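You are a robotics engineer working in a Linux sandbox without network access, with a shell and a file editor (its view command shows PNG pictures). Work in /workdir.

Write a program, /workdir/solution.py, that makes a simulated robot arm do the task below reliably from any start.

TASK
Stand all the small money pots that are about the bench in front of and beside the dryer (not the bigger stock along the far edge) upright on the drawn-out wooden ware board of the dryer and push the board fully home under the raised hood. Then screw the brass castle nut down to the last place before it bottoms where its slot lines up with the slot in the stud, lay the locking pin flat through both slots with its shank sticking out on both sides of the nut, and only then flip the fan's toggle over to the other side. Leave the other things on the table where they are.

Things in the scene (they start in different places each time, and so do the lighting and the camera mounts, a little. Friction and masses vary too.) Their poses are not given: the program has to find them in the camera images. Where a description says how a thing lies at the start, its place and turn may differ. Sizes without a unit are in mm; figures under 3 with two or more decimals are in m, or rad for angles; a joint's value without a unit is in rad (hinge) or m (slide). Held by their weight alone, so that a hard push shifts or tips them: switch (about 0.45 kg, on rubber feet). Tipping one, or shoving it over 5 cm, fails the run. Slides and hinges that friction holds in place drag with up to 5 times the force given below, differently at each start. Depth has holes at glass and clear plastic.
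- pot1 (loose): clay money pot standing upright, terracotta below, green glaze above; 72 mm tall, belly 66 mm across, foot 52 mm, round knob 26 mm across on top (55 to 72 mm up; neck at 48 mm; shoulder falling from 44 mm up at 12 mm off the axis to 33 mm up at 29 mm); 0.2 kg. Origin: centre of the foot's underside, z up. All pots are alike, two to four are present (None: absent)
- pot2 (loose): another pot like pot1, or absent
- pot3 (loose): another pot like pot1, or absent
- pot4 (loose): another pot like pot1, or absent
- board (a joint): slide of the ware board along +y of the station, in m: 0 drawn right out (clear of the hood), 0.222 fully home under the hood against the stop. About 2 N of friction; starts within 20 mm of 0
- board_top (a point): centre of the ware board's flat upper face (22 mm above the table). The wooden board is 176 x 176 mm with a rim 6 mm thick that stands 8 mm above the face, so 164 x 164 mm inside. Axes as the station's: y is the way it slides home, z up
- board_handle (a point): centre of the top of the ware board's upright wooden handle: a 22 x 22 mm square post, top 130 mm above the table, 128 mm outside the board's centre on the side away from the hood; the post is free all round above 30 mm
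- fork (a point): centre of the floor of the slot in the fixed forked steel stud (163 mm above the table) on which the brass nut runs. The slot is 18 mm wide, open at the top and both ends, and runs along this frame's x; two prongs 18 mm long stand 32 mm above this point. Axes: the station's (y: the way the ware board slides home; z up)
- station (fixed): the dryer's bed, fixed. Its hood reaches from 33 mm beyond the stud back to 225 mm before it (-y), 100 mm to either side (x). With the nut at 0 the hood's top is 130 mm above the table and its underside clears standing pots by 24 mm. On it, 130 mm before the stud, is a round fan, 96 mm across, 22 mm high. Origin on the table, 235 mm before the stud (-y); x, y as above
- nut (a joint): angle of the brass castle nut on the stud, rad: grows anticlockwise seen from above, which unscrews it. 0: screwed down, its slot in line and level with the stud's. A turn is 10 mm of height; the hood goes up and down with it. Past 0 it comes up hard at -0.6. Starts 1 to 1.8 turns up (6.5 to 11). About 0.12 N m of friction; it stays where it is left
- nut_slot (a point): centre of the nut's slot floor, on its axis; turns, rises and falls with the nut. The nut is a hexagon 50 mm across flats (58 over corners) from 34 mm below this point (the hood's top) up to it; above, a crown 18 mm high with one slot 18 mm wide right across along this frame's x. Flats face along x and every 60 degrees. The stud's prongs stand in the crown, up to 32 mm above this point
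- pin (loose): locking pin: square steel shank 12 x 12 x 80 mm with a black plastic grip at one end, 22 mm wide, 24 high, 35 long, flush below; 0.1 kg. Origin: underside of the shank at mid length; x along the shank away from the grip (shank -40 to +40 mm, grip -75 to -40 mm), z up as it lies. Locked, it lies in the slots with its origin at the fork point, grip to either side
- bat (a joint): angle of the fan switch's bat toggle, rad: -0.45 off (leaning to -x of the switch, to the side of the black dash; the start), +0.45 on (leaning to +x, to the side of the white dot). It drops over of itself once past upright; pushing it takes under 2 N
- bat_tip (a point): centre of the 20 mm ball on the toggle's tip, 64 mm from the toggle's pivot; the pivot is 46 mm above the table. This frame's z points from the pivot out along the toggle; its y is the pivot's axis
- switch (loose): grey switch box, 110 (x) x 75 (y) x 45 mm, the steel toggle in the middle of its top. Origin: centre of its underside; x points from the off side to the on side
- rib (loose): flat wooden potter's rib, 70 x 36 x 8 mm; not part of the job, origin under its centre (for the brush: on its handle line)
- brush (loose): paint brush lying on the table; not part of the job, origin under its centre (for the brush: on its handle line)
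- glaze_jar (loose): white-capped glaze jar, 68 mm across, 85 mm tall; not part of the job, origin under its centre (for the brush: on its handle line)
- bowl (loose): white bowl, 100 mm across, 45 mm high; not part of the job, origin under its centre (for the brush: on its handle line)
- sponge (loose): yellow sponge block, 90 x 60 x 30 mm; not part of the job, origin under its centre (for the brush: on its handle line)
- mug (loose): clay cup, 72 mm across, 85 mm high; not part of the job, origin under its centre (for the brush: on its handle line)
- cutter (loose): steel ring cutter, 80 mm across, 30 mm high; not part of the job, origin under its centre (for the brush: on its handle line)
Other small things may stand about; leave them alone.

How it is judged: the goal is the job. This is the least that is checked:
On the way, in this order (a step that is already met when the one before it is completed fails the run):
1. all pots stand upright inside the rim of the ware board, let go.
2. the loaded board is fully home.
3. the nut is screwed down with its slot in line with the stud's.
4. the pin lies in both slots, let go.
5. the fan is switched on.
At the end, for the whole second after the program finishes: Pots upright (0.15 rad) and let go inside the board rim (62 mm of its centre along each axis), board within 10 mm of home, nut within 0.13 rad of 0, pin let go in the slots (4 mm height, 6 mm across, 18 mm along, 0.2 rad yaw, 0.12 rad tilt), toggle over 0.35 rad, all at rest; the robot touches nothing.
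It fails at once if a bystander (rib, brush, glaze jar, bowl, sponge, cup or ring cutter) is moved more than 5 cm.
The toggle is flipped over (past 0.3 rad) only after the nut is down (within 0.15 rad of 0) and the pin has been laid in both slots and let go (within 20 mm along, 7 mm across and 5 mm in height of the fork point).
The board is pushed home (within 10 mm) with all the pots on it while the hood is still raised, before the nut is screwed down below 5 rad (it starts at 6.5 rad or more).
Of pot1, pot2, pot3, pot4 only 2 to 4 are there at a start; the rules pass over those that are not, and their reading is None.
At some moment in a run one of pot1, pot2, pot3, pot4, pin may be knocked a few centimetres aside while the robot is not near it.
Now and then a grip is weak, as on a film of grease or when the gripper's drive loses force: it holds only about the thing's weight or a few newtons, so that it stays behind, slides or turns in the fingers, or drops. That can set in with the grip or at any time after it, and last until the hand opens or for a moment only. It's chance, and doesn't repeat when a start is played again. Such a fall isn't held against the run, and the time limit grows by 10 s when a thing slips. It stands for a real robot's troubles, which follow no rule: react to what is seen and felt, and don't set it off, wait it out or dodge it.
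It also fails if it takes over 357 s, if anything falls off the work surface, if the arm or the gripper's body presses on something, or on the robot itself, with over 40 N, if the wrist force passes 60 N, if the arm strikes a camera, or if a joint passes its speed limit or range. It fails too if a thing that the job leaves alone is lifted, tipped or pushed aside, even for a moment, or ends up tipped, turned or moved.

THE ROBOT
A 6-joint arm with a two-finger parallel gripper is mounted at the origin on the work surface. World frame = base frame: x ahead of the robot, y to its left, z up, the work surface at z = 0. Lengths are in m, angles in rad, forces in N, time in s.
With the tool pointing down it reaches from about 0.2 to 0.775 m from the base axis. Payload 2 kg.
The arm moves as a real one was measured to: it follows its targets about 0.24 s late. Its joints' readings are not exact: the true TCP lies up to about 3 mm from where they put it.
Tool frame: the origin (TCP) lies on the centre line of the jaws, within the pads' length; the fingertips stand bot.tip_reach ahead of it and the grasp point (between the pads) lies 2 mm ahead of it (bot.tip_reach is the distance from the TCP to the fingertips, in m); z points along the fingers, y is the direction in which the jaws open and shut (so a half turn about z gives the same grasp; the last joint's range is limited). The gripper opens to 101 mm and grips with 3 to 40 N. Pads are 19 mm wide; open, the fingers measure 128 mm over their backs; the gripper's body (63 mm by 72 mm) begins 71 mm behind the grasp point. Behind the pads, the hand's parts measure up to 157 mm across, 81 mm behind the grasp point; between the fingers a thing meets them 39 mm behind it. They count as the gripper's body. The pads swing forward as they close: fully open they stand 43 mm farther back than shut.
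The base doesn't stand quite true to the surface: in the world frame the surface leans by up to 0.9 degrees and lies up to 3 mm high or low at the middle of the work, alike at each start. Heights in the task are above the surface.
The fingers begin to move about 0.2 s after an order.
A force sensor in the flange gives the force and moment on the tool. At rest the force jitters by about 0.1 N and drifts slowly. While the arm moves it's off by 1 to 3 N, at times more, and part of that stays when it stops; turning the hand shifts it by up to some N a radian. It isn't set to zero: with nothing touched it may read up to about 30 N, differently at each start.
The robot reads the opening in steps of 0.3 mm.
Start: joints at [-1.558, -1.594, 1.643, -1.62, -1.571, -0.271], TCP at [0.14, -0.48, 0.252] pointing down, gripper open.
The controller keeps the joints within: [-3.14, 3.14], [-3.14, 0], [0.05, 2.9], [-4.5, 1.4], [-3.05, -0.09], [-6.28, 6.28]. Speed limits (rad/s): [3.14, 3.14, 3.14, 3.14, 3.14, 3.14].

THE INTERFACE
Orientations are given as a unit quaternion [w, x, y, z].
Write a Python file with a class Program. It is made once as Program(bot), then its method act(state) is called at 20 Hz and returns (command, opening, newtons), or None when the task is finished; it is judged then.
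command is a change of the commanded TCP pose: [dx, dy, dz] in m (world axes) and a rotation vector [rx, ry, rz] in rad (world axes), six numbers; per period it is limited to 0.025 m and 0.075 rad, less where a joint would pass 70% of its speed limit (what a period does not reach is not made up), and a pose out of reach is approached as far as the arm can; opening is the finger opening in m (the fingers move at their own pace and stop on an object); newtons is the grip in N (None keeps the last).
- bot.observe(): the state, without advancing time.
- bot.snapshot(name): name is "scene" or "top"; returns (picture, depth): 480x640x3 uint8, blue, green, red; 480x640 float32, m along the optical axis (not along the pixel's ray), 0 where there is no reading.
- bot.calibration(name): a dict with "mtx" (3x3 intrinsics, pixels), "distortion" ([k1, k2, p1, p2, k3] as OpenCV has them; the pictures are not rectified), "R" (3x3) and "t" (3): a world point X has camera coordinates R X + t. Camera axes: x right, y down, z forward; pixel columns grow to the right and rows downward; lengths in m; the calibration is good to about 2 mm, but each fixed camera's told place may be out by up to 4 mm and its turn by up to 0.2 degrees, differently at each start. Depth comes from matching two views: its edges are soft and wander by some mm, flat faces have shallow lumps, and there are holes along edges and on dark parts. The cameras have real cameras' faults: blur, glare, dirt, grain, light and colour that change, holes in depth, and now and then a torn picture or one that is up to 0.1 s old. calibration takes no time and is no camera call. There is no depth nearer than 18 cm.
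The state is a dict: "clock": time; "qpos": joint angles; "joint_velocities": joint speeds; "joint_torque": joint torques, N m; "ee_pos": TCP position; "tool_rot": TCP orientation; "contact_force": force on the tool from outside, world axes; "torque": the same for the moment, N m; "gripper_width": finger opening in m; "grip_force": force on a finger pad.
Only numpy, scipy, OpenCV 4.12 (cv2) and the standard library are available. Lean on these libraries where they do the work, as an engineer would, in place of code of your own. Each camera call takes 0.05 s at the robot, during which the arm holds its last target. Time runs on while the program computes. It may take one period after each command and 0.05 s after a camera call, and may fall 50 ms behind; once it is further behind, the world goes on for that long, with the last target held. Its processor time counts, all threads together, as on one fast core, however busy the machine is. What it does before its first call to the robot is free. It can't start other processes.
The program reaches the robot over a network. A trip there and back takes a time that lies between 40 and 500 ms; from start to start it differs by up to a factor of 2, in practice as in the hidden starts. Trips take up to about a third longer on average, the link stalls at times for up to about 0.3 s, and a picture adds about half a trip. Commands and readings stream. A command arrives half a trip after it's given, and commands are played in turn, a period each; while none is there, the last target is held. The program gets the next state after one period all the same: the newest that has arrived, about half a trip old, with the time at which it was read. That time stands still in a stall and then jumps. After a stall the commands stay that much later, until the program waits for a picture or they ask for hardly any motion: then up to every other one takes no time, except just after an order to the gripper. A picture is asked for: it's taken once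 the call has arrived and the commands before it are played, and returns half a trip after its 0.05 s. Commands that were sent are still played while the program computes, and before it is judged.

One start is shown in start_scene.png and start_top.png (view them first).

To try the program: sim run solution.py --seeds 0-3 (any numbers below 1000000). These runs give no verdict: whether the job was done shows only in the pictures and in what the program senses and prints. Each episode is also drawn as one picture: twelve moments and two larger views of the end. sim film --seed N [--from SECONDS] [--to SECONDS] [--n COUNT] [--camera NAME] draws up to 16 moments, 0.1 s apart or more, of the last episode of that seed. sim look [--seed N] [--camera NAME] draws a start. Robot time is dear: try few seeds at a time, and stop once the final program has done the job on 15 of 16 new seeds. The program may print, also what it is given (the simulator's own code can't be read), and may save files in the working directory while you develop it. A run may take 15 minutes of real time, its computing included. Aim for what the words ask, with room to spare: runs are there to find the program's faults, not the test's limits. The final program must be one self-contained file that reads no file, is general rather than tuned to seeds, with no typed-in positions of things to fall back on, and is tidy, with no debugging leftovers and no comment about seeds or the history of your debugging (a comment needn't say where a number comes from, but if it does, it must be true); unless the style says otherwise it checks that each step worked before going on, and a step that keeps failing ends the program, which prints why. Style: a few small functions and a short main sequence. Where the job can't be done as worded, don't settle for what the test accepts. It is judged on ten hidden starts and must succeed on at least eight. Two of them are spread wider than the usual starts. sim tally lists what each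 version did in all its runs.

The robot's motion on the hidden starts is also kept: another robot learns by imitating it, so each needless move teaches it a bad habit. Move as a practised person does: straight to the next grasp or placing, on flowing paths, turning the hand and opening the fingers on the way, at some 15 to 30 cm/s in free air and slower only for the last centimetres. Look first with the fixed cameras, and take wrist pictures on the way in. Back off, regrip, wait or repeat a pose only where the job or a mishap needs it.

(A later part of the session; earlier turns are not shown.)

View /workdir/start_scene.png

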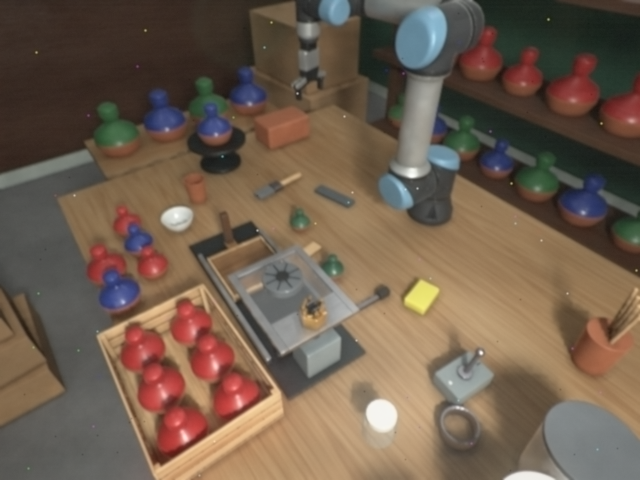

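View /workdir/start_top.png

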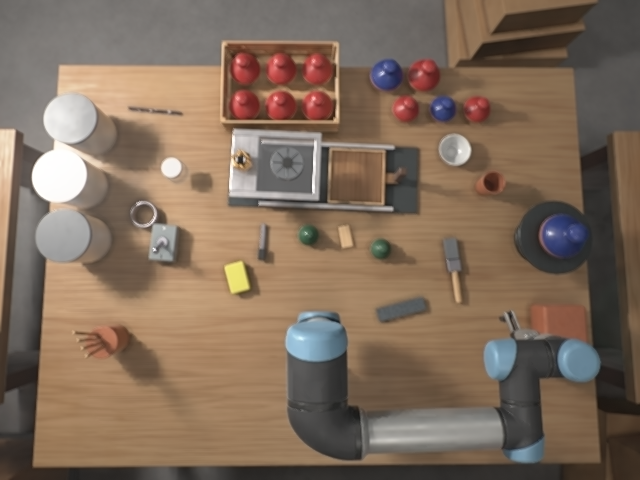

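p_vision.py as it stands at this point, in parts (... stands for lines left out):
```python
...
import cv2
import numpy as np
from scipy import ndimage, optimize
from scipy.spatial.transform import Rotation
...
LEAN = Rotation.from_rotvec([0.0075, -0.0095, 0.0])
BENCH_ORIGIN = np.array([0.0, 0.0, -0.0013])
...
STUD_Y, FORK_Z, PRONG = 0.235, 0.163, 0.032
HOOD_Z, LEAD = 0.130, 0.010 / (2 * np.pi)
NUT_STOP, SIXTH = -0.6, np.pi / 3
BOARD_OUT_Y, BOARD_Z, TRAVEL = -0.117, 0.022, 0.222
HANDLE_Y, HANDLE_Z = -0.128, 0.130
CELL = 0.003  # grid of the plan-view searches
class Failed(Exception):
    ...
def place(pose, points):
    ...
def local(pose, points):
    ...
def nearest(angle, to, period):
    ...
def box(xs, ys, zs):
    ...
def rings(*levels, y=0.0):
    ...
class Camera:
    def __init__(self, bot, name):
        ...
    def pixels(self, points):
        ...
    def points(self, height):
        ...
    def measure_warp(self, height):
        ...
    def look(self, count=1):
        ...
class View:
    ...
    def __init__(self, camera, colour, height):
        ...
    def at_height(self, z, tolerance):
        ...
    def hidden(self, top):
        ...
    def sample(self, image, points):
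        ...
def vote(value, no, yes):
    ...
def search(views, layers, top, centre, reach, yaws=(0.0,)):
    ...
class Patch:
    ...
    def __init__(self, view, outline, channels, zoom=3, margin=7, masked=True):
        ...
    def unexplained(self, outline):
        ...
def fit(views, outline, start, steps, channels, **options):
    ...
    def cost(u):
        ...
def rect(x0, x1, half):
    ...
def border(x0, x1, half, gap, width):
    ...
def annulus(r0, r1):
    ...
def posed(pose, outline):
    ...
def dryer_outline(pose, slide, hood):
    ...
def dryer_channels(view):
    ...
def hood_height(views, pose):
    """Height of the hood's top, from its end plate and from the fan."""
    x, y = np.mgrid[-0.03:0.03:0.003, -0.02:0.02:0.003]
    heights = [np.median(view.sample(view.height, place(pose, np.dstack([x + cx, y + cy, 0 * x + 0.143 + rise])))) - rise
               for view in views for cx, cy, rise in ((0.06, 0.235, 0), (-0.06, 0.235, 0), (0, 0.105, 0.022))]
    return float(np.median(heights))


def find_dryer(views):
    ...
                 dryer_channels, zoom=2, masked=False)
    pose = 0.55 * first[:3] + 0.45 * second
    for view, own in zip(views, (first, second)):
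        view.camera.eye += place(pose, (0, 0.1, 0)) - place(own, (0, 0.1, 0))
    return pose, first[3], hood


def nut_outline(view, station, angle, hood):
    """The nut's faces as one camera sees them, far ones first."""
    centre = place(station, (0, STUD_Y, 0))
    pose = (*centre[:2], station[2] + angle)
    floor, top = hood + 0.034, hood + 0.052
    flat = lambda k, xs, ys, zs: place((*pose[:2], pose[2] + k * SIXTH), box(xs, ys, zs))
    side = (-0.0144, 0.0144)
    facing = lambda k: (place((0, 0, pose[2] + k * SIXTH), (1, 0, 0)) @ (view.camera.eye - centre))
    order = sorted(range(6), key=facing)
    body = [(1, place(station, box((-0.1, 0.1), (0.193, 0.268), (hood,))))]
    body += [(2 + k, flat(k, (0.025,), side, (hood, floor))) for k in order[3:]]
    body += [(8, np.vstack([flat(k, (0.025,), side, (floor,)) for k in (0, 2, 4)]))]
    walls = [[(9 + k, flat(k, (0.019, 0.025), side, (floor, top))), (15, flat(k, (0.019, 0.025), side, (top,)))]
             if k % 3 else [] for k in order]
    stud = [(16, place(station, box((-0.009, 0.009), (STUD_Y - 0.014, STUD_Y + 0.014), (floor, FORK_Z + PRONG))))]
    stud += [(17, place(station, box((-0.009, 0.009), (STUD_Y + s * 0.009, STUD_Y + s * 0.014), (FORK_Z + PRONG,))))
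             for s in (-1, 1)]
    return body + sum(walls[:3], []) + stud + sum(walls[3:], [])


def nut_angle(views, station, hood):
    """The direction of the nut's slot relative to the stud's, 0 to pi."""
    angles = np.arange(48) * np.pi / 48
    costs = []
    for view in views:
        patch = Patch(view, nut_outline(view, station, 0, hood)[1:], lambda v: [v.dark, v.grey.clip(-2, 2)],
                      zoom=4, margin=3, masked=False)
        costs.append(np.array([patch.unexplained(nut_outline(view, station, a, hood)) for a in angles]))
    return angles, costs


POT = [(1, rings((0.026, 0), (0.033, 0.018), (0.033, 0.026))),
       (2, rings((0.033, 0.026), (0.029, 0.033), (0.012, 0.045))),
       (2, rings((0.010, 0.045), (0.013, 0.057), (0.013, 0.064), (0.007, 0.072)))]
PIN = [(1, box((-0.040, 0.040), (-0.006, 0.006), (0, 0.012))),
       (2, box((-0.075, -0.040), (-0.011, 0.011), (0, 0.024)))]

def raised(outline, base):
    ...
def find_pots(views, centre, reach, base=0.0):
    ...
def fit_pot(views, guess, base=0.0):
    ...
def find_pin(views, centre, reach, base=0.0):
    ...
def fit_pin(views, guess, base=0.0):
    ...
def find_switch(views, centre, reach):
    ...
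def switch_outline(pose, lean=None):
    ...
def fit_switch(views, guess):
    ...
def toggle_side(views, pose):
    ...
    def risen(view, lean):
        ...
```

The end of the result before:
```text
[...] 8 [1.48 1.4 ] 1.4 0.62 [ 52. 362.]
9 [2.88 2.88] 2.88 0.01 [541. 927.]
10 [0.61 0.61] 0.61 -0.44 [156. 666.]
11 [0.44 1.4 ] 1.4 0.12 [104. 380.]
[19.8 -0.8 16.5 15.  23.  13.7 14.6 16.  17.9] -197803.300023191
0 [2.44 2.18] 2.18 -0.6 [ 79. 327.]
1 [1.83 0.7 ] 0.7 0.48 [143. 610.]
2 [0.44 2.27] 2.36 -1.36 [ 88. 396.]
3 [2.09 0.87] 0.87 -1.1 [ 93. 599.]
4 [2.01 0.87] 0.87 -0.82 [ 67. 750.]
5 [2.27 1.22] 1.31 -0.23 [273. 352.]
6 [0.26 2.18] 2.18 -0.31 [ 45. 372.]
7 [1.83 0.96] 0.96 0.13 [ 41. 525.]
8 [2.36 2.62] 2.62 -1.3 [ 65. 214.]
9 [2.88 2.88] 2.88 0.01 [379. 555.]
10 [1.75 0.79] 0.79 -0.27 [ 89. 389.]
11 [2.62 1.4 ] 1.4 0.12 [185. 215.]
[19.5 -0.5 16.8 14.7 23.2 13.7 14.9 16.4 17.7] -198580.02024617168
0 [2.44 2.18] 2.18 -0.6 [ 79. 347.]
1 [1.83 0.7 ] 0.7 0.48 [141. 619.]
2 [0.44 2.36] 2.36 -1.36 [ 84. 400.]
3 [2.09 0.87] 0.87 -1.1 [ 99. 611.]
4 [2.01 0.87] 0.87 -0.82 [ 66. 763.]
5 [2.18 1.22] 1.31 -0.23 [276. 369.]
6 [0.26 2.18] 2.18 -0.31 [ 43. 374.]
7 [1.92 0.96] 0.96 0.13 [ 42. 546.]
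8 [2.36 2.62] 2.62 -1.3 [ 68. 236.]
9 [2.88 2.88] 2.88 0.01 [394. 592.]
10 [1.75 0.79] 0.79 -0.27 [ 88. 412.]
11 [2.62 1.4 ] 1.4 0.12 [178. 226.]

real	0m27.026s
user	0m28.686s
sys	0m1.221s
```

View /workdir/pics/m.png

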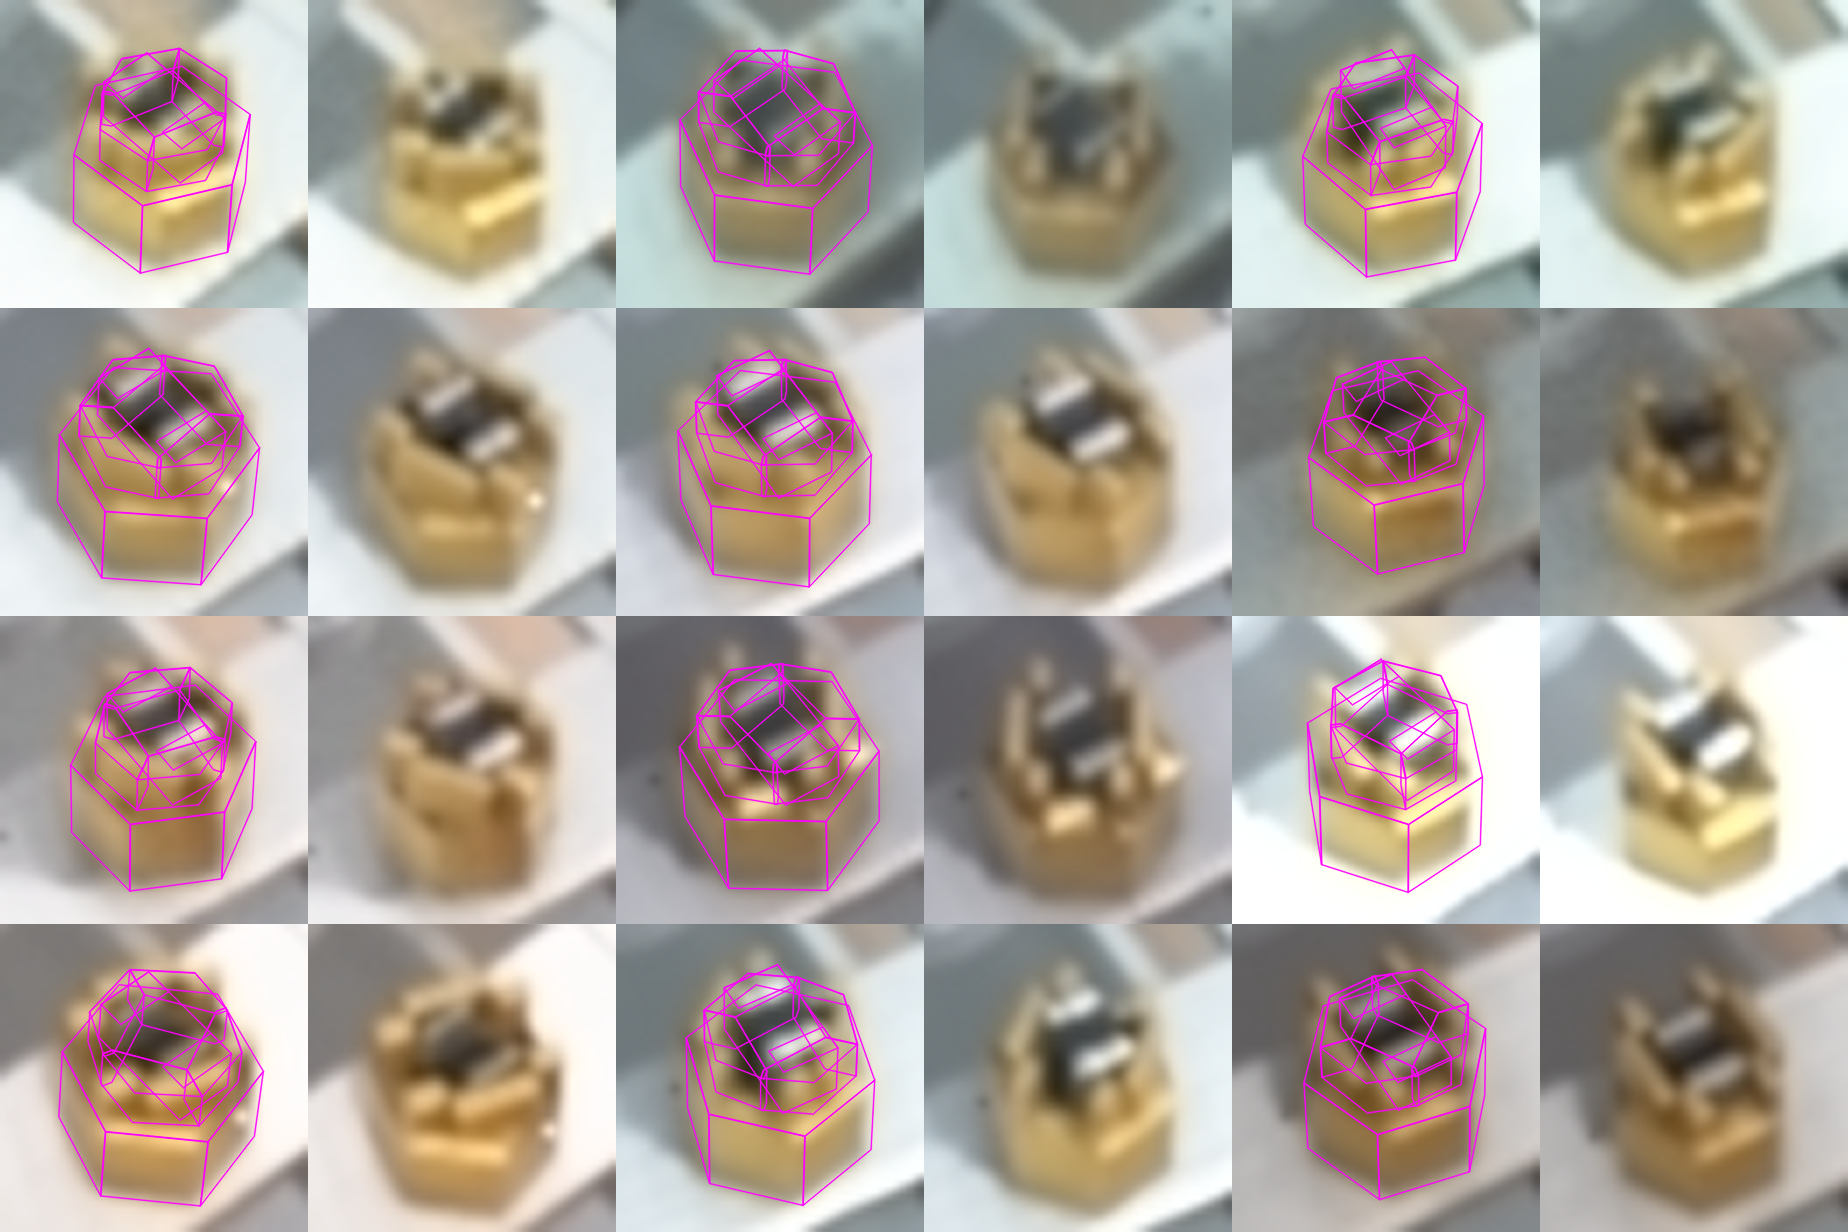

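```bash
cd /workdir; python3 - <<'E'
s=open('p_vision.py').read()
a=s.index("def nut_outline"); b=s.index("POT = [")
s=s[:a]+'''def nut_outline(view, station, angle, hood):
    """The faces of the nut and the stud as one camera sees them, far ones first."""
    pose = (*place(station, (0, STUD_Y, 0))[:2], station[2] + angle)
    eye = local(pose, view.camera.eye)[:2]
    floor, top = hood + 0.034, hood + 0.052
    prism = lambda corners, zs: place(pose, [(x, y, z) for x, y in corners for z in zs])
    stud = lambda ys, zs: place(station, box((-0.009, 0.009), STUD_Y + np.array(ys), zs))
    a = (np.arange(7) - 0.5) * SIXTH
    hexagon = 0.0289 * np.c_[np.cos(a), np.sin(a)]
    quarter = np.array([(22, 9), (18, 17), (0, 23), (0, 18), (16, 9)]) / 1000
    crown = sorted((quarter * (i, j) for i in (-1, 1) for j in (-1, 1)), key=lambda wall: wall.mean(0) @ eye)
    walls = [part for wall in crown for part in ((9, prism(wall, (floor, top))), (10, prism(wall, (top,))))]
    return [(1, place(station, box((-0.1, 0.1), (0.193, 0.268), (hood,)))),
            *[(2 + k, prism(hexagon[k:k + 2], (hood, floor))) for k in range(6) if hexagon[k:k + 2].sum(0) @ eye > 0],
            (8, prism(hexagon, (floor,))), *walls[:4],
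            (11, stud((-0.014, 0.014), (floor, FORK_Z + PRONG))),
            *[(12, stud((0.009 * s, 0.014 * s), (FORK_Z + PRONG,))) for s in (-1, 1)], *walls[4:]]


def nut_angle(views, station, hood):
    """The nut's angle: its slot's direction, on the half turn that suits the hood's height."""
    by_height = (hood - HOOD_Z) / LEAD
    angles = by_height + np.linspace(-0.5, 0.5, 49) * np.pi
    cost = 0
    for view in views:
        patch = Patch(view, nut_outline(view, station, 0, hood)[1:], lambda v: [0.7 * v.dark, v.grey.clip(-2, 1.2)],
                      zoom=4, margin=3, masked=False)
        cost += np.array([patch.unexplained(nut_outline(view, station, a, hood)) for a in angles])
    return angles[np.argmin(ndimage.gaussian_filter1d(cost, 1.0))]


'''+s[b:]
s=s.replace("return float(np.median(heights))","return float(np.median(heights)) + 0.001")
open('p_vision.py','w').write(s)
E
cat > p_arm.py <<'E'


# --------------------------------------------------------------------- arm

PERIOD = 0.05
FAST, SLOW, TURN_RATE = 0.28, 0.05, 1.35


class Arm:
    """The commanded pose (x, y, z, yaw) of the downward tool, and what the robot reports.

    Its motions are generators that yield once per control period.
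    """

    def __init__(self, bot):
        self.tip_reach = bot.tip_reach
        self.read(bot.observe())
        self.pose = self.at.copy()
        self.sent = self.at.copy()
        self.levelling = LEAN.as_rotvec()
        self.opening, self.newtons = self.width, 15.0

    def read(self, state):
        self.clock, self.width, self.squeeze = state["clock"], state["gripper_width"], state["grip_force"]
        self.force, self.twist = np.array(state["contact_force"]), state["torque"][2]
        axis = (LEAN.inv() * Rotation.from_quat(state["tool_rot"], scalar_first=True)).apply([1, 0, 0])
        yaw = nearest(np.arctan2(axis[1], axis[0]), state["qpos"][0] - state["qpos"][5], 2 * np.pi)
        self.at = np.r_[LEAN.inv().apply(state["ee_pos"] - BENCH_ORIGIN), yaw]

    def command(self):
        step, self.sent = self.pose - self.sent, self.pose.copy()
        turn, self.levelling = LEAN.apply([0, 0, step[3]]) + self.levelling, 0
        return np.r_[LEAN.apply(step[:3]), turn], self.opening, self.newtons

    def tcp_z(self, tips, width):
        """The TCP's height that puts the fingertips at this height, at this opening."""
        return tips + self.tip_reach - (0.055 - np.sqrt(0.055 ** 2 - (width / 2 + 0.003) ** 2))

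    def yaw_range(self, xy):
        """The yaws that the last joint allows above this place."""
        base = np.arctan2(xy[1], xy[0]) - np.arcsin(0.1333 / np.hypot(*xy[:2]))
        return base - 6.2, base + 6.2

    def near_yaw(self, yaw, xy, period=np.pi):
        low, high = self.yaw_range(xy)
        return nearest(yaw, np.clip(self.pose[3], low + period / 2, high - period / 2), period)

    def glide(self, *legs, ease=0.5, rate=TURN_RATE):
        """Follow legs (pose, speed) in one flowing motion, rounding the corners."""
        poses = np.array([self.pose] + [pose for pose, _ in legs])
        steps = np.diff(poses, axis=0)
        spans = np.maximum(np.linalg.norm(steps[:, :3], axis=1) / [speed for _, speed in legs], abs(steps[:, 3]) / rate)
        times = np.r_[0, np.cumsum(spans + 1e-6)]
        window = np.hanning(round(ease / PERIOD) + 1)[1:-1]
        ticks = np.arange(2 - len(window), times[-1] / PERIOD + len(window)) * PERIOD
        path = [np.convolve(np.interp(ticks, times, axis), window / window.sum(), "valid") for axis in poses.T]
        for pose in np.transpose(path):
            self.pose = pose.copy()
            yield

    def until(self, done, seconds):
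        """Hold still until done() or for this long; returns done()."""
        for _ in range(round(seconds / PERIOD)):
            if done():
                break
            yield
        return done()

    def pause(self, seconds):
        yield from self.until(lambda: False, seconds)

    def settle(self, within=0.001):
        yield from self.until(lambda: np.abs((self.at - self.pose) * [1, 1, 1, 0.05]).max() < within, 1.5)

    def close(self, newtons):
        """Shut the fingers; returns the width at which they stop."""
        self.opening, self.newtons = 0.0, newtons
        widths = []

        def stopped():
            widths.append((self.clock, self.width))
            earlier = [w for t, w in widths if t < self.clock - 0.08]
            return self.width < 0.003 or bool(earlier and self.squeeze > 0.5 and earlier[-1] - self.width < 0.0005)

        yield from self.until(stopped, 2.0)
        return self.width

    def open(self, opening):
        """Open the fingers, and wait until they have let go."""
        free = min(self.width + 0.004, opening - 0.001)
        self.opening = opening
        yield from self.until(lambda: self.width > free, 2.0)


class Program:
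    def __init__(self, bot):
        self.job = Job(bot)
        self.steps = self.job.run()

    def act(self, state):
        self.job.arm.read(state)
        try:
            next(self.steps)
        except StopIteration:
            return None
        except Failed as reason:
            print("Stopped:", reason)
            return None
        return self.job.arm.command()
E
cat > p_job.py <<'E'


class Job:
    def __init__(self, bot):
        self.arm = Arm(bot)
        self.top, self.scene = Camera(bot, "top"), Camera(bot, "scene")

    def run(self):
        arm=self.arm
        V=[self.top.look(2),self.scene.look(2)]
        st,slide,hood=find_dryer(V)
        ang=nut_angle(V,st,hood)
        print('station',st.round(4),slide,hood,ang)
        h=place(st,(0,BOARD_OUT_Y+slide+HANDLE_Y,0))[:2]; yaw=arm.near_yaw(st[2]+np.pi/2,h)
        arm.opening=.05
        z=arm.tcp_z(.105,.022)
        yield from arm.glide(([*h,.2,yaw],FAST),([*h,z,yaw],.15))
        yield from arm.settle(); yield from arm.pause(.3)
        f0=arm.force.copy(); self.mark='hclose'
        w=yield from arm.close(10)
        self.mark='hcentre'
        ux=place((0,0,st[2]),(1,0,0)); uy=place((0,0,st[2]),(0,1,0))
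        print('handle',w,arm.force-f0)
        arm.pose[:3]+=ux*np.sign((arm.force-f0)@ux)*(w-.022)/2
        for k in range(30):
            arm.pose[:3]+=ux*((arm.force-f0)@ux)*.000004; yield
        off=arm.pose[:2]-h; print('off',off,arm.width,arm.force-f0)
        arm.newtons=12; self.mark='push'
        p=arm.pose.copy()
        yield from arm.glide((p+np.r_[uy*(TRAVEL-slide-.008),0],.12))
        self.mark='creep'
        for k in range(80):
            arm.pose[:3]+=uy*.0003; yield
            if (arm.force-f0)@uy>16: break
        self.mark='stop'
        yield from arm.pause(.7)
        print('travel',(arm.pose-p)[:3]@uy,TRAVEL-slide)
        yield from arm.open(.05)
        c=place(st,(0,STUD_Y,0))[:2]+off
        lo,hi=arm.yaw_range(c)
        yaw=nearest(st[2]+ang,min(lo+ang+1.6,hi-.53),SIXTH); y0=yaw
        arm.opening=.072; self.mark='tonut'
        z=arm.tcp_z(HOOD_Z+ang*LEAD+.019,.05)
        yield from arm.glide(([*arm.pose[:2],.24,arm.pose[3]],FAST),([*c,.24,yaw],FAST),([*c,z,yaw],.1))
        yield from arm.settle(); yield from arm.pause(.3)
        f0=arm.force.copy(); t0=arm.twist; self.mark='nclose'
        w=yield from arm.close(10)
        u=place((0,0,yaw),(0,1,0)); print('nut',w,arm.force-f0,arm.twist-t0)
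        self.mark='ncentre'
        for k in range(40):
            arm.pose[:3]+=u*((arm.force-f0)@u)*.000006; yield
        arm.newtons=18; self.mark='turn'; r=0
        while arm.pose[3]>lo:
            left=ang-(y0-arm.pose[3])
            r+=np.clip((.8 if left>0 else .3)-r,-.1,.1)
            arm.pose[3]-=r*PERIOD; arm.pose[2]-=r*PERIOD*LEAD
            arm.pose[:2]+=(arm.force-f0)[:2]*.000003
            yield
            if abs(arm.twist-t0)>1.0: break
        self.mark='bottom'
        print('bottom',arm.at[3]-y0,'so angle',y0-arm.at[3]-.6,'seen',ang,'lattice',nearest(arm.at[3]+.6-st[2],0,SIXTH))
        yield from arm.pause(.6)
        ye=nearest(st[2],arm.at[3]+.6,SIXTH); self.mark='back'
        yield from arm.glide((arm.pose+[0,0,.6*LEAD,ye-arm.pose[3]],FAST),rate=.6)
        yield from arm.pause(1)
        print('centre',arm.pose[:2]-place(st,(0,STUD_Y,0))[:2],arm.width,arm.force-f0)
        yield from arm.open(.072); self.mark='open'
        yield from arm.pause(.5)
        print('bias',arm.force-f0)
        yield from arm.glide((arm.pose+[0,0,.08,0],FAST),(arm.pose+[-.1,-.3,.08,0],FAST))
        yield from arm.settle()
        V=[self.top.look(2),self.scene.look(2)]
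        print('after',nut_angle(V,st,.13),hood_height(V,st))
E
cat > p_debug.py <<'E'


import pickle, time, traceback
_P = Program
class _Bot:
    def __init__(s, bot): s.b = bot; s.tip_reach = bot.tip_reach; s.shots = []; s.clock = 0
    def observe(s): return s.b.observe()
    def calibration(s, n): return s.b.calibration(n)
    def snapshot(s, n):
        r = s.b.snapshot(n); s.shots.append((s.clock, n, r)); return r
class Program(_P):
    def __init__(s, bot):
        s.b = _Bot(bot); s.log = []; s.name = '/workdir/data/r_%d' % time.time_ns(); _P.__init__(s, s.b); s.n = 0
        s.f = open(s.name + '.pkl', 'wb'); pickle.dump({n: bot.calibration(n) for n in ('top', 'scene')}, s.f)
    def act(s, st):
        s.b.clock = st['clock']
        try: r = _P.act(s, st)
        except Exception: print(traceback.format_exc()); r = None
        a = s.job.arm
        g = s.steps; names = []
        while g is not None and getattr(g, 'gi_frame', None): names.append(g.gi_code.co_name); g = g.gi_yieldfrom
        pickle.dump(dict(t=st['clock'], mark=getattr(s.job, 'mark', '/'.join(names[1:])), cmd=a.pose.copy(), at=a.at, f=a.force, tq=st['torque'], w=a.width, sq=a.squeeze, op=a.opening, q=st['qpos'], shots=s.b.shots), s.f); s.f.flush()
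        s.b.shots = []
        return r
E
cat > go.sh <<'E'
#!/bin/bash
cd /workdir; cat p_vision.py p_arm.py p_job.py > solution.py; cat solution.py p_debug.py > dev.py
for s in "$@"; do sim run dev.py --seeds $s | grep -v '^1 run'; mv data/r_*.pkl data/run$s.pkl; done
E
chmod +x go.sh
cat > lg.py <<'E'
import pickle,sys,numpy as np
np.set_printoptions(suppress=True,linewidth=200)
def load(s):
    f=open(f'/workdir/data/run{s}.pkl','rb'); cal=pickle.load(f); L=[]
    try:
        while 1: L.append(pickle.load(f))
    except (EOFError,pickle.UnpicklingError): pass
    return cal,L
if __name__=='__main__':
    cal,L=load(sys.argv[1])
    if len(sys.argv)==2:
        m=None
        for r in L:
            if r['mark']!=m: m=r['mark']; print('%.2f'%r['t'],m,r['cmd'].round(3),'w%.1f'%(r['w']*1e3))
    else:
        a,b,k=float(sys.argv[2]),float(sys.argv[3]),int(sys.argv[4]); R=[r for r in L if a<=r['t']<=b]; f0=R[0]['f']; t0=R[0]['tq'][2]
        for r in R[::k]: print('%.2f'%r['t'],r['mark'][-14:],'%.1f %.1f %.1f %.3f'%tuple(r['cmd']*[1e3,1e3,1e3,1]),'| %.1f %.1f %.1f %.3f |'%tuple((r['at']-r['cmd'])*[1e3,1e3,1e3,1]),'F %.1f %.1f %.1f'%tuple(r['f']-f0),'T %.2f w%.1f g%.1f'%(r['tq'][2]-t0,r['w']*1e3,r['sq']))
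E
./go.sh 1; python3 lg.py 1
```

```text
seed 1: ran (49.64 s, 0.23 s of it while the program computed)
  peaks (forces smoothed over 0.04 s; joint_speed as a share of its limit): {'wrist_N': 24.93, 'joint_speed': 0.41}
  printed:
    station [0.6289 0.0309 0.0887] 0.0017969507868692055 0.1454389522075653 10.158728695530725
    handle 0.021910000000000002 [-4.47139929  0.77277311  3.72984596]
    off [-4.07431379e-04 -3.62511326e-05] 0.021910000000000002 [-2.03957917  0.00355296  2.51779507]
    travel 0.23620304921313118 0.2202030492131308
    nut 0.061974 [ -7.82894519 -10.97236801  11.52910845] -0.1807973208291125
    bottom -11.276038257045899 so angle 10.6760382570459 seen 10.158728695530725 lattice -0.5173095615151757
    centre [-0.00097547 -0.00430819] 0.051332 [ 6.01370652  7.17457447 -1.12764912]
    bias [-3.80166563  3.61010514 -0.29118391]
    after -0.32724923474893686 0.12837023830413818
seed 1 drawn, picture: /workdir/pics/film_15_1.png
0.00 glide [ 0.143 -0.478  0.256 -1.287] w100.8
4.11 settle/until [ 0.65  -0.211  0.12  -1.482] w50.1
4.63 pause/until [ 0.65  -0.211  0.12  -1.482] w50.1
4.92 hclose [ 0.65  -0.211  0.12  -1.482] w50.1
5.63 hcentre [ 0.65  -0.211  0.12  -1.482] w21.9
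7.13 push [ 0.65  -0.211  0.12  -1.482] w21.9
9.33 creep [ 0.631  0.     0.12  -1.482] w21.9
13.33 stop [ 0.629  0.024  0.12  -1.482] w21.6
14.43 tonut [ 0.629  0.024  0.12  -1.482] w26.3
22.27 nclose [0.608 0.265 0.175 6.059] w72.0
22.88 ncentre [0.608 0.265 0.175 6.059] w62.0
24.88 turn [0.607 0.262 0.174 6.054] w57.6
41.73 bottom [ 0.607  0.261  0.156 -5.356] w49.8
42.33 back [ 0.607  0.261  0.156 -5.356] w51.3
44.48 open [ 0.607  0.261  0.157 -5.147] w57.6
```

```bash
cd /workdir; python3 lg.py 1 4.7 14.6 4; echo; python3 lg.py 1 22.1 39 7;echo;  python3 lg.py 1 22.1 45 3 | awk '$1>39.3'
```

```text
4.72 pause/until 650.5 -211.4 120.2 -1.482 | -0.0 -0.0 0.3 -0.000 | F 0.0 0.0 0.0 T 0.00 w50.1 g0.0
4.92 hclose 650.5 -211.4 120.2 -1.482 | -0.0 -0.0 0.1 -0.000 | F -0.1 0.2 0.0 T -0.00 w50.1 g0.0
5.13 hclose 650.5 -211.4 120.2 -1.482 | -0.0 0.0 0.0 -0.000 | F 0.2 0.2 0.1 T -0.00 w50.1 g0.0
5.33 hclose 650.5 -211.4 120.2 -1.482 | 0.0 0.0 0.0 -0.000 | F -0.1 -0.1 0.2 T -0.01 w46.0 g0.0
5.53 hclose 650.5 -211.4 120.2 -1.482 | -0.4 -0.1 0.1 -0.000 | F -5.3 1.6 2.9 T 0.07 w21.9 g9.1
5.72 hcentre 650.4 -211.4 120.2 -1.482 | -0.4 -0.0 0.1 -0.000 | F -4.9 0.8 3.9 T 0.07 w21.9 g9.3
5.93 hcentre 650.4 -211.4 120.2 -1.482 | -0.3 -0.0 0.1 -0.000 | F -4.9 0.7 3.6 T 0.08 w21.9 g9.3
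6.13 hcentre 650.3 -211.4 120.2 -1.482 | -0.2 -0.0 0.1 -0.000 | F -4.5 1.0 3.7 T 0.07 w21.9 g9.3
6.33 hcentre 650.2 -211.4 120.2 -1.482 | -0.2 -0.1 0.1 -0.000 | F -4.4 1.0 3.3 T 0.07 w21.9 g9.3
6.53 hcentre 650.2 -211.4 120.2 -1.482 | -0.2 -0.1 0.1 -0.000 | F -3.8 0.4 2.9 T 0.06 w21.9 g9.2
6.73 hcentre 650.1 -211.4 120.2 -1.482 | -0.1 -0.1 0.1 -0.000 | F -3.3 0.1 2.9 T 0.06 w21.9 g9.2
6.93 hcentre 650.1 -211.4 120.2 -1.482 | -0.1 -0.1 0.1 -0.000 | F -2.7 0.3 2.4 T 0.06 w21.9 g9.2
7.13 push 650.0 -211.3 120.2 -1.482 | -0.1 -0.2 0.1 -0.000 | F -2.2 0.2 2.6 T 0.06 w21.9 g9.1
7.33 push 649.3 -203.5 120.2 -1.482 | 0.6 -8.0 0.1 -0.000 | F -1.8 0.2 2.1 T 0.08 w21.9 g10.5
7.53 push 647.4 -181.5 120.2 -1.482 | 2.5 -29.6 0.1 -0.000 | F 0.1 -4.3 -0.0 T 0.06 w21.9 g10.5
7.72 push 645.3 -157.6 120.2 -1.482 | 4.0 -46.1 0.1 -0.001 | F 0.4 -5.4 0.1 T 0.08 w21.9 g10.6
7.92 push 643.1 -133.7 120.2 -1.482 | 4.5 -51.4 0.1 -0.001 | F -1.4 -5.7 0.6 T 0.08 w21.9 g10.6
8.12 push 641.0 -109.8 120.2 -1.482 | 4.6 -52.5 0.1 -0.001 | F -0.5 -4.9 -0.0 T 0.08 w21.9 g10.5
8.31 push 638.9 -85.9 120.2 -1.482 | 4.8 -54.7 0.1 -0.001 | F -2.2 -4.2 0.5 T 0.07 w21.9 g10.5
8.53 push 636.8 -62.0 120.2 -1.482 | 4.6 -51.7 0.1 -0.000 | F -1.9 -4.8 0.1 T 0.06 w21.9 g10.5
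8.72 push 634.6 -38.1 120.2 -1.482 | 4.7 -52.7 0.1 -0.000 | F -1.0 -4.9 -0.3 T 0.07 w21.9 g10.5
8.93 push 632.5 -14.6 120.2 -1.482 | 4.7 -52.3 0.1 -0.000 | F -2.0 -4.7 -0.4 T 0.08 w21.9 g10.6
9.13 push 631.3 -1.2 120.2 -1.482 | 3.8 -40.9 0.1 -0.000 | F -1.2 -4.7 1.2 T 0.07 w21.9 g10.6
9.33 creep 631.2 0.2 120.2 -1.482 | 1.9 -19.7 0.2 -0.000 | F -0.4 -4.5 0.9 T 0.07 w21.9 g10.5
9.53 creep 631.1 1.4 120.2 -1.482 | 0.8 -7.1 0.2 -0.000 | F 0.3 -3.5 0.0 T 0.05 w21.9 g10.5
9.73 creep 631.0 2.6 120.2 -1.482 | 0.5 -3.9 0.2 -0.000 | F 1.4 -3.8 0.4 T 0.06 w21.9 g10.5
9.93 creep 630.9 3.8 120.2 -1.482 | 0.4 -3.3 0.2 -0.000 | F 0.9 -3.9 0.1 T 0.06 w21.9 g10.5
10.12 creep 630.8 5.0 120.2 -1.482 | 0.4 -3.2 0.2 -0.000 | F 1.4 -3.9 0.5 T 0.06 w21.9 g10.5
10.33 creep 630.7 6.2 120.2 -1.482 | 0.4 -3.1 0.2 -0.000 | F 1.6 -4.1 -0.1 T 0.06 w21.9 g10.5
10.53 creep 630.6 7.4 120.2 -1.482 | 0.4 -3.1 0.2 -0.000 | F 1.7 -4.1 -0.1 T 0.07 w21.9 g10.5
10.73 creep 630.5 8.6 120.2 -1.482 | 0.4 -3.1 0.2 -0.000 | F 1.5 -4.1 0.0 T 0.07 w21.9 g10.5
10.91 creep 630.4 9.8 120.2 -1.482 | 0.4 -3.3 0.2 -0.000 | F 1.9 -3.9 0.2 T 0.07 w21.9 g10.5
11.13 creep 630.3 11.0 120.2 -1.482 | 0.5 -3.8 0.2 -0.001 | F 2.6 -9.6 -0.9 T 0.07 w21.9 g10.6
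11.32 creep 630.2 12.2 120.2 -1.482 | 0.6 -4.7 0.2 -0.001 | F 3.7 -15.6 -2.2 T 0.06 w21.9 g10.7
11.53 creep 630.0 13.4 120.2 -1.482 | 0.6 -5.7 0.2 -0.002 | F 4.7 -22.4 -3.8 T 0.01 w21.9 g10.9
11.73 creep 629.9 14.6 120.2 -1.482 | 0.7 -6.1 0.3 -0.002 | F 4.6 -24.5 -3.7 T 0.00 w21.6 g10.8
11.93 creep 629.8 15.8 120.2 -1.482 | 0.7 -6.1 0.3 -0.002 | F 4.3 -23.0 -2.3 T 0.00 w21.6 g10.7
12.13 creep 629.7 17.0 120.2 -1.482 | 0.7 -6.1 0.4 -0.002 | F 3.8 -24.0 -2.1 T -0.02 w21.6 g10.6
12.33 creep 629.6 18.2 120.2 -1.482 | 0.7 -6.1 0.4 -0.002 | F 4.0 -24.7 -1.4 T -0.03 w21.6 g10.6
12.53 creep 629.5 19.4 120.2 -1.482 | 0.8 -6.1 0.4 -0.002 | F 3.7 -23.8 -1.0 T -0.04 w21.6 g10.5
12.73 creep 629.4 20.6 120.2 -1.482 | 0.8 -6.0 0.4 -0.002 | F 3.5 -22.7 -0.6 T -0.07 w21.6 g10.5
12.93 creep 629.3 21.8 120.2 -1.482 | 0.8 -6.0 0.4 -0.002 | F 4.1 -22.6 -0.8 T -0.07 w21.6 g10.5
13.13 creep 629.2 23.0 120.2 -1.482 | 0.8 -6.0 0.4 -0.002 | F 3.9 -21.8 -0.6 T -0.06 w21.6 g10.5
13.33 stop 629.1 23.9 120.2 -1.482 | 0.8 -5.7 0.4 -0.002 | F 4.2 -24.0 -1.3 T -0.07 w21.6 g10.5
13.53 stop 629.1 23.9 120.2 -1.482 | 0.7 -4.7 0.4 -0.002 | F 4.4 -22.8 -1.6 T -0.07 w21.3 g10.5
13.72 stop 629.1 23.9 120.2 -1.482 | 0.6 -3.9 0.5 -0.002 | F 4.1 -24.5 -1.7 T -0.08 w21.3 g10.5
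13.91 stop 629.1 23.9 120.2 -1.482 | 0.6 -3.7 0.5 -0.003 | F 4.8 -24.6 -1.6 T -0.09 w21.3 g10.5
14.12 stop 629.1 23.9 120.2 -1.482 | 0.6 -3.6 0.5 -0.002 | F 4.9 -23.4 -1.3 T -0.08 w21.3 g10.5
14.32 stop 629.1 23.9 120.2 -1.482 | 0.6 -3.6 0.5 -0.002 | F 4.8 -23.4 -1.3 T -0.09 w21.3 g10.5
14.53 tonut 629.1 23.9 124.8 -1.482 | -0.0 -0.1 -4.6 -0.000 | F -0.2 -0.1 -0.3 T 0.01 w38.8 g0.0

22.12 tonut 607.7 264.9 174.5 6.059 | -0.0 -0.0 0.2 -0.000 | F 0.0 0.0 0.0 T 0.00 w72.0 g0.0
22.48 nclose 607.7 264.9 174.5 6.059 | -0.0 0.0 0.0 -0.000 | F 0.4 0.1 0.2 T 0.01 w72.0 g0.0
22.83 nclose 607.7 264.9 174.5 6.059 | -0.1 -1.4 0.7 -0.001 | F -7.4 -11.4 11.7 T -0.19 w62.0 g6.5
23.18 ncentre 607.5 264.4 174.5 6.059 | 0.1 -1.0 0.8 -0.001 | F -7.5 -11.4 11.7 T -0.18 w62.0 g6.4
23.52 ncentre 607.4 263.9 174.5 6.059 | 0.2 -0.8 0.9 -0.001 | F -7.2 -10.5 12.8 T -0.18 w61.7 g6.1
23.88 ncentre 607.3 263.4 174.5 6.059 | 0.2 -0.8 0.9 -0.001 | F -6.4 -10.7 12.4 T -0.15 w60.4 g6.2
24.23 ncentre 607.2 262.9 174.5 6.059 | 0.3 -0.9 1.0 -0.001 | F -6.2 -10.9 12.5 T -0.14 w59.5 g6.1
24.57 ncentre 607.1 262.4 174.5 6.059 | 0.3 -0.9 1.0 -0.001 | F -5.9 -11.1 12.4 T -0.12 w58.5 g6.1
24.93 turn 607.0 262.0 174.5 6.044 | 0.4 -1.0 1.0 0.014 | F -5.4 -10.8 12.5 T -0.11 w57.6 g6.1
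25.27 turn 606.9 261.8 174.2 5.839 | 0.5 -1.0 1.5 0.207 | F -4.9 -9.6 14.2 T 0.07 w56.7 g14.8
25.63 turn 606.8 261.6 173.7 5.559 | 0.5 -0.8 1.7 0.323 | F -2.9 -8.6 13.0 T 0.08 w56.7 g14.7
25.98 turn 606.7 261.5 173.3 5.279 | 0.6 -0.5 1.7 0.334 | F -0.9 -6.4 11.8 T 0.10 w56.7 g14.6
26.33 turn 606.8 261.4 172.8 4.999 | 0.8 -0.2 1.8 0.335 | F 2.1 -5.4 10.7 T 0.11 w56.7 g15.0
26.68 turn 606.8 261.3 172.4 4.719 | 0.9 -0.1 1.8 0.342 | F 2.6 -5.5 9.9 T 0.11 w56.7 g15.4
27.02 turn 606.8 261.2 171.9 4.439 | 1.0 0.1 1.8 0.350 | F 4.3 -4.4 9.4 T 0.13 w56.7 g15.7
27.38 turn 606.9 261.1 171.5 4.159 | 1.1 0.2 1.9 0.395 | F 4.7 -3.9 8.4 T 0.13 w56.7 g16.1
27.72 turn 607.0 261.0 171.0 3.879 | 1.3 0.2 2.0 0.415 | F 4.7 -3.9 6.9 T 0.14 w56.7 g16.4
28.07 turn 607.1 260.9 170.6 3.599 | 1.4 0.1 2.0 0.408 | F 5.4 -4.2 6.4 T 0.16 w56.7 g16.6
28.43 turn 607.2 260.8 170.1 3.319 | 1.5 -0.0 2.0 0.402 | F 4.0 -5.0 5.5 T 0.16 w56.7 g16.7
28.78 turn 607.3 260.7 169.7 3.039 | 1.6 -0.2 2.0 0.401 | F 4.2 -4.2 7.1 T 0.17 w56.7 g16.7
29.12 turn 607.3 260.6 169.3 2.759 | 1.6 -0.3 2.0 0.408 | F 2.2 -4.0 6.3 T 0.16 w56.7 g16.7
29.48 turn 607.3 260.5 168.8 2.479 | 1.5 -0.5 2.0 0.401 | F 0.3 -4.4 7.3 T 0.16 w56.7 g16.7
29.83 turn 607.3 260.4 168.4 2.199 | 1.5 -0.6 1.9 0.401 | F -0.7 -4.3 8.2 T 0.16 w56.7 g16.8
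30.18 turn 607.3 260.3 167.9 1.919 | 1.4 -0.7 1.9 0.401 | F -2.8 -3.6 8.5 T 0.17 w56.7 g16.8
30.53 turn 607.2 260.3 167.5 1.639 | 1.3 -0.8 1.9 0.401 | F -3.3 -4.5 9.5 T 0.16 w56.7 g16.9
30.88 turn 607.1 260.2 167.0 1.359 | 1.1 -0.8 1.9 0.401 | F -4.6 -3.5 11.1 T 0.15 w56.7 g16.9
31.23 turn 607.0 260.1 166.6 1.079 | 1.0 -0.7 1.9 0.401 | F -5.1 -2.4 11.7 T 0.14 w56.7 g17.0
31.58 turn 606.9 260.1 166.1 0.799 | 0.9 -0.7 1.9 0.401 | F -4.8 -2.1 11.1 T 0.14 w56.7 g17.0
31.93 turn 606.8 260.0 165.7 0.519 | 0.8 -0.5 1.9 0.408 | F -4.5 -1.6 11.1 T 0.12 w56.7 g17.0
32.28 turn 606.7 260.0 165.2 0.239 | 0.7 -0.4 1.9 0.402 | F -4.0 -0.5 12.0 T 0.13 w56.7 g17.0
32.62 turn 606.6 260.0 164.8 -0.041 | 0.7 -0.2 1.9 0.415 | F -3.1 0.4 11.6 T 0.11 w56.7 g17.0
32.98 turn 606.6 260.1 164.4 -0.321 | 0.6 0.0 1.9 0.402 | F -1.7 1.4 12.6 T 0.11 w56.7 g17.0
33.33 turn 606.6 260.1 163.9 -0.601 | 0.6 0.2 1.9 0.409 | F 0.4 1.3 12.4 T 0.11 w56.7 g17.0
33.67 turn 606.6 260.1 163.5 -0.881 | 0.6 0.4 1.9 0.409 | F 2.3 3.5 11.5 T 0.11 w56.7 g17.0
34.03 turn 606.6 260.2 163.0 -1.161 | 0.7 0.6 1.9 0.402 | F 3.1 1.7 9.6 T 0.12 w56.7 g17.0
34.38 turn 606.7 260.2 162.6 -1.441 | 0.8 0.7 1.9 0.402 | F 3.9 1.3 8.9 T 0.12 w56.7 g17.0
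34.73 turn 606.8 260.3 162.1 -1.721 | 0.9 0.8 1.9 0.402 | F 5.2 1.1 8.0 T 0.14 w56.7 g17.0
35.08 turn 606.9 260.3 161.7 -2.001 | 1.0 0.8 1.9 0.402 | F 6.3 0.5 7.3 T 0.15 w56.7 g16.9
35.43 turn 607.0 260.3 161.2 -2.281 | 1.2 0.7 1.9 0.402 | F 6.2 1.4 7.5 T 0.16 w56.7 g16.8
35.78 turn 607.1 260.3 160.8 -2.561 | 1.3 0.6 2.0 0.402 | F 5.8 -0.6 6.8 T 0.17 w56.7 g16.8
36.13 turn 607.2 260.3 160.3 -2.841 | 1.4 0.5 2.0 0.402 | F 5.0 -0.6 5.8 T 0.17 w56.7 g16.9
36.48 turn 607.3 260.3 159.9 -3.121 | 1.5 0.3 2.0 0.402 | F 4.0 -1.4 5.6 T 0.17 w56.7 g16.9
36.83 turn 607.4 260.3 159.5 -3.401 | 1.5 0.0 2.0 0.402 | F 1.8 -2.7 5.5 T 0.18 w56.7 g17.0
37.18 turn 607.4 260.2 159.0 -3.681 | 1.5 -0.2 2.0 0.401 | F 1.2 -1.8 6.5 T 0.18 w56.7 g17.0
37.52 turn 607.4 260.2 158.6 -3.961 | 1.5 -0.4 2.0 0.408 | F 0.4 -2.4 7.3 T 0.17 w56.7 g17.0
37.88 turn 607.4 260.1 158.2 -4.211 | 1.4 -0.5 1.9 0.371 | F -0.8 -3.0 8.9 T 0.16 w56.7 g17.1
38.23 turn 607.3 260.1 158.0 -4.321 | 1.3 -0.6 1.6 0.210 | F -1.8 -2.7 8.9 T 0.16 w56.7 g17.2
38.58 turn 607.2 260.0 157.8 -4.426 | 1.2 -0.6 1.5 0.154 | F -3.2 -2.2 9.2 T 0.14 w56.7 g17.2
38.93 turn 607.2 260.0 157.7 -4.531 | 1.2 -0.6 1.5 0.150 | F -3.2 -1.6 10.0 T 0.14 w56.7 g17.2

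39.38 turn 607.1 259.9 157.4 -4.666 | 1.2 -0.6 1.5 0.150 | F -3.2 -1.1 9.8 T 0.14 w56.7 g17.2
39.53 turn 607.0 259.9 157.4 -4.711 | 1.2 -0.6 1.5 0.150 | F -3.0 -1.6 10.4 T 0.13 w56.7 g17.2
39.67 turn 607.0 259.9 157.3 -4.756 | 1.2 -0.6 1.5 0.153 | F -3.1 -1.3 10.3 T 0.13 w56.7 g17.2
39.83 turn 607.0 259.9 157.2 -4.801 | 1.2 -0.6 1.5 0.150 | F -3.4 -1.0 9.9 T 0.14 w56.7 g17.2
39.97 turn 606.9 259.9 157.2 -4.846 | 1.2 -0.6 1.5 0.155 | F -2.7 -1.3 9.9 T 0.14 w56.7 g17.2
40.12 turn 606.9 259.9 157.1 -4.891 | 1.1 -0.6 1.5 0.153 | F -3.1 -0.9 10.0 T 0.23 w56.7 g17.1
40.28 turn 606.9 259.9 157.0 -4.936 | 1.2 0.2 1.6 0.151 | F -0.3 6.4 8.7 T 0.86 w56.3 g15.9
40.43 turn 606.9 260.0 156.9 -4.981 | 1.2 0.6 1.6 0.152 | F 1.8 8.2 8.5 T 0.85 w56.0 g16.0
40.58 turn 606.9 260.1 156.9 -5.026 | 1.2 0.6 1.6 0.152 | F 3.0 8.8 7.0 T 0.82 w55.7 g16.2
40.73 turn 606.9 260.2 156.8 -5.071 | 1.2 0.5 1.6 0.152 | F 3.0 8.3 7.0 T 0.76 w55.1 g16.2
40.88 turn 607.0 260.3 156.7 -5.116 | 1.2 0.5 1.6 0.152 | F 2.2 8.6 8.5 T 0.71 w54.5 g16.0
41.03 turn 607.0 260.3 156.7 -5.161 | 1.3 0.6 1.8 0.151 | F 5.7 11.2 8.2 T 0.53 w53.5 g14.9
41.18 turn 607.0 260.5 156.6 -5.206 | 1.5 0.8 1.9 0.152 | F 6.9 11.2 8.5 T 0.52 w52.6 g14.9
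41.33 turn 607.1 260.5 156.5 -5.251 | 1.2 0.2 1.9 0.154 | F 2.2 6.7 11.6 T 0.39 w51.3 g13.4
41.48 turn 607.1 260.6 156.4 -5.296 | 1.2 0.1 1.9 0.151 | F 1.2 5.0 11.5 T 0.46 w50.4 g14.0
41.63 turn 607.1 260.6 156.4 -5.341 | 1.2 0.1 1.8 0.151 | F 2.3 4.8 9.3 T 0.59 w49.8 g14.8
41.77 bottom 607.1 260.6 156.3 -5.356 | 1.2 0.1 1.7 0.127 | F 3.5 5.3 9.1 T 1.39 w49.8 g20.8
41.92 bottom 607.1 260.6 156.3 -5.356 | 1.3 0.4 1.6 0.080 | F 5.8 6.3 7.5 T 2.38 w49.8 g33.5
42.08 bottom 607.1 260.6 156.3 -5.356 | 1.4 0.5 1.3 0.036 | F 7.4 6.5 4.9 T 2.71 w50.7 g36.4
42.23 bottom 607.1 260.6 156.3 -5.356 | 1.3 0.4 1.2 0.014 | F 7.1 5.1 4.9 T 2.92 w51.3 g38.3
42.38 back 607.1 260.6 156.4 -5.353 | 1.3 0.3 1.1 0.003 | F 6.7 4.7 5.0 T 3.01 w51.3 g38.9
42.52 back 607.1 260.6 156.5 -5.317 | 1.2 0.3 0.9 -0.036 | F 6.5 4.6 4.8 T 3.02 w51.3 g39.1
42.67 back 607.1 260.6 156.9 -5.237 | 1.2 0.3 0.5 -0.115 | F 6.1 4.5 4.5 T 2.91 w51.3 g38.4
42.83 back 607.1 260.6 157.2 -5.169 | 1.2 0.3 0.2 -0.169 | F 6.1 4.8 3.5 T 1.41 w51.3 g28.8
42.98 back 607.1 260.6 157.3 -5.148 | 1.2 0.2 0.2 -0.143 | F 6.3 6.4 2.4 T -0.13 w51.3 g17.7
43.12 back 607.1 260.6 157.3 -5.147 | 1.2 0.2 0.4 -0.078 | F 5.1 7.1 0.6 T -0.13 w51.3 g17.7
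43.28 back 607.1 260.6 157.3 -5.147 | 1.1 0.3 0.4 -0.029 | F 5.8 7.4 -0.3 T -0.11 w51.3 g17.6
43.43 back 607.1 260.6 157.3 -5.147 | 1.1 0.3 0.5 -0.009 | F 6.1 7.1 -0.6 T -0.11 w51.3 g17.6
43.58 back 607.1 260.6 157.3 -5.147 | 1.1 0.3 0.5 -0.003 | F 6.6 7.1 -1.1 T -0.11 w51.3 g17.7
43.73 back 607.1 260.6 157.3 -5.147 | 1.1 0.3 0.5 -0.001 | F 6.5 7.0 -1.2 T -0.11 w51.3 g17.7
43.88 back 607.1 260.6 157.3 -5.147 | 1.1 0.3 0.5 -0.000 | F 6.6 7.2 -1.2 T -0.11 w51.3 g17.7
44.03 back 607.1 260.6 157.3 -5.147 | 1.1 0.3 0.5 -0.000 | F 6.2 6.9 -1.0 T -0.11 w51.3 g17.7
44.17 back 607.1 260.6 157.3 -5.147 | 1.1 0.3 0.5 -0.000 | F 6.4 7.4 -1.1 T -0.11 w51.3 g17.7
44.33 back 607.1 260.6 157.3 -5.147 | 1.1 0.3 0.5 -0.000 | F 6.3 6.9 -1.0 T -0.12 w51.3 g17.7
44.48 open 607.1 260.6 157.3 -5.147 | 0.2 -0.0 0.0 -0.000 | F -4.0 3.2 -0.1 T 0.04 w57.6 g0.0
44.63 open 607.1 260.6 157.3 -5.147 | 0.0 -0.0 -0.0 -0.000 | F -3.6 3.5 -0.2 T 0.04 w72.0 g0.0
44.78 open 607.1 260.6 157.3 -5.147 | 0.0 -0.0 0.0 -0.000 | F -3.7 3.5 -0.1 T 0.04 w72.0 g0.0
44.93 open 607.1 260.6 157.3 -5.147 | -0.0 0.0 0.0 -0.000 | F -3.4 3.5 -0.2 T 0.04 w72.0 g0.0
```

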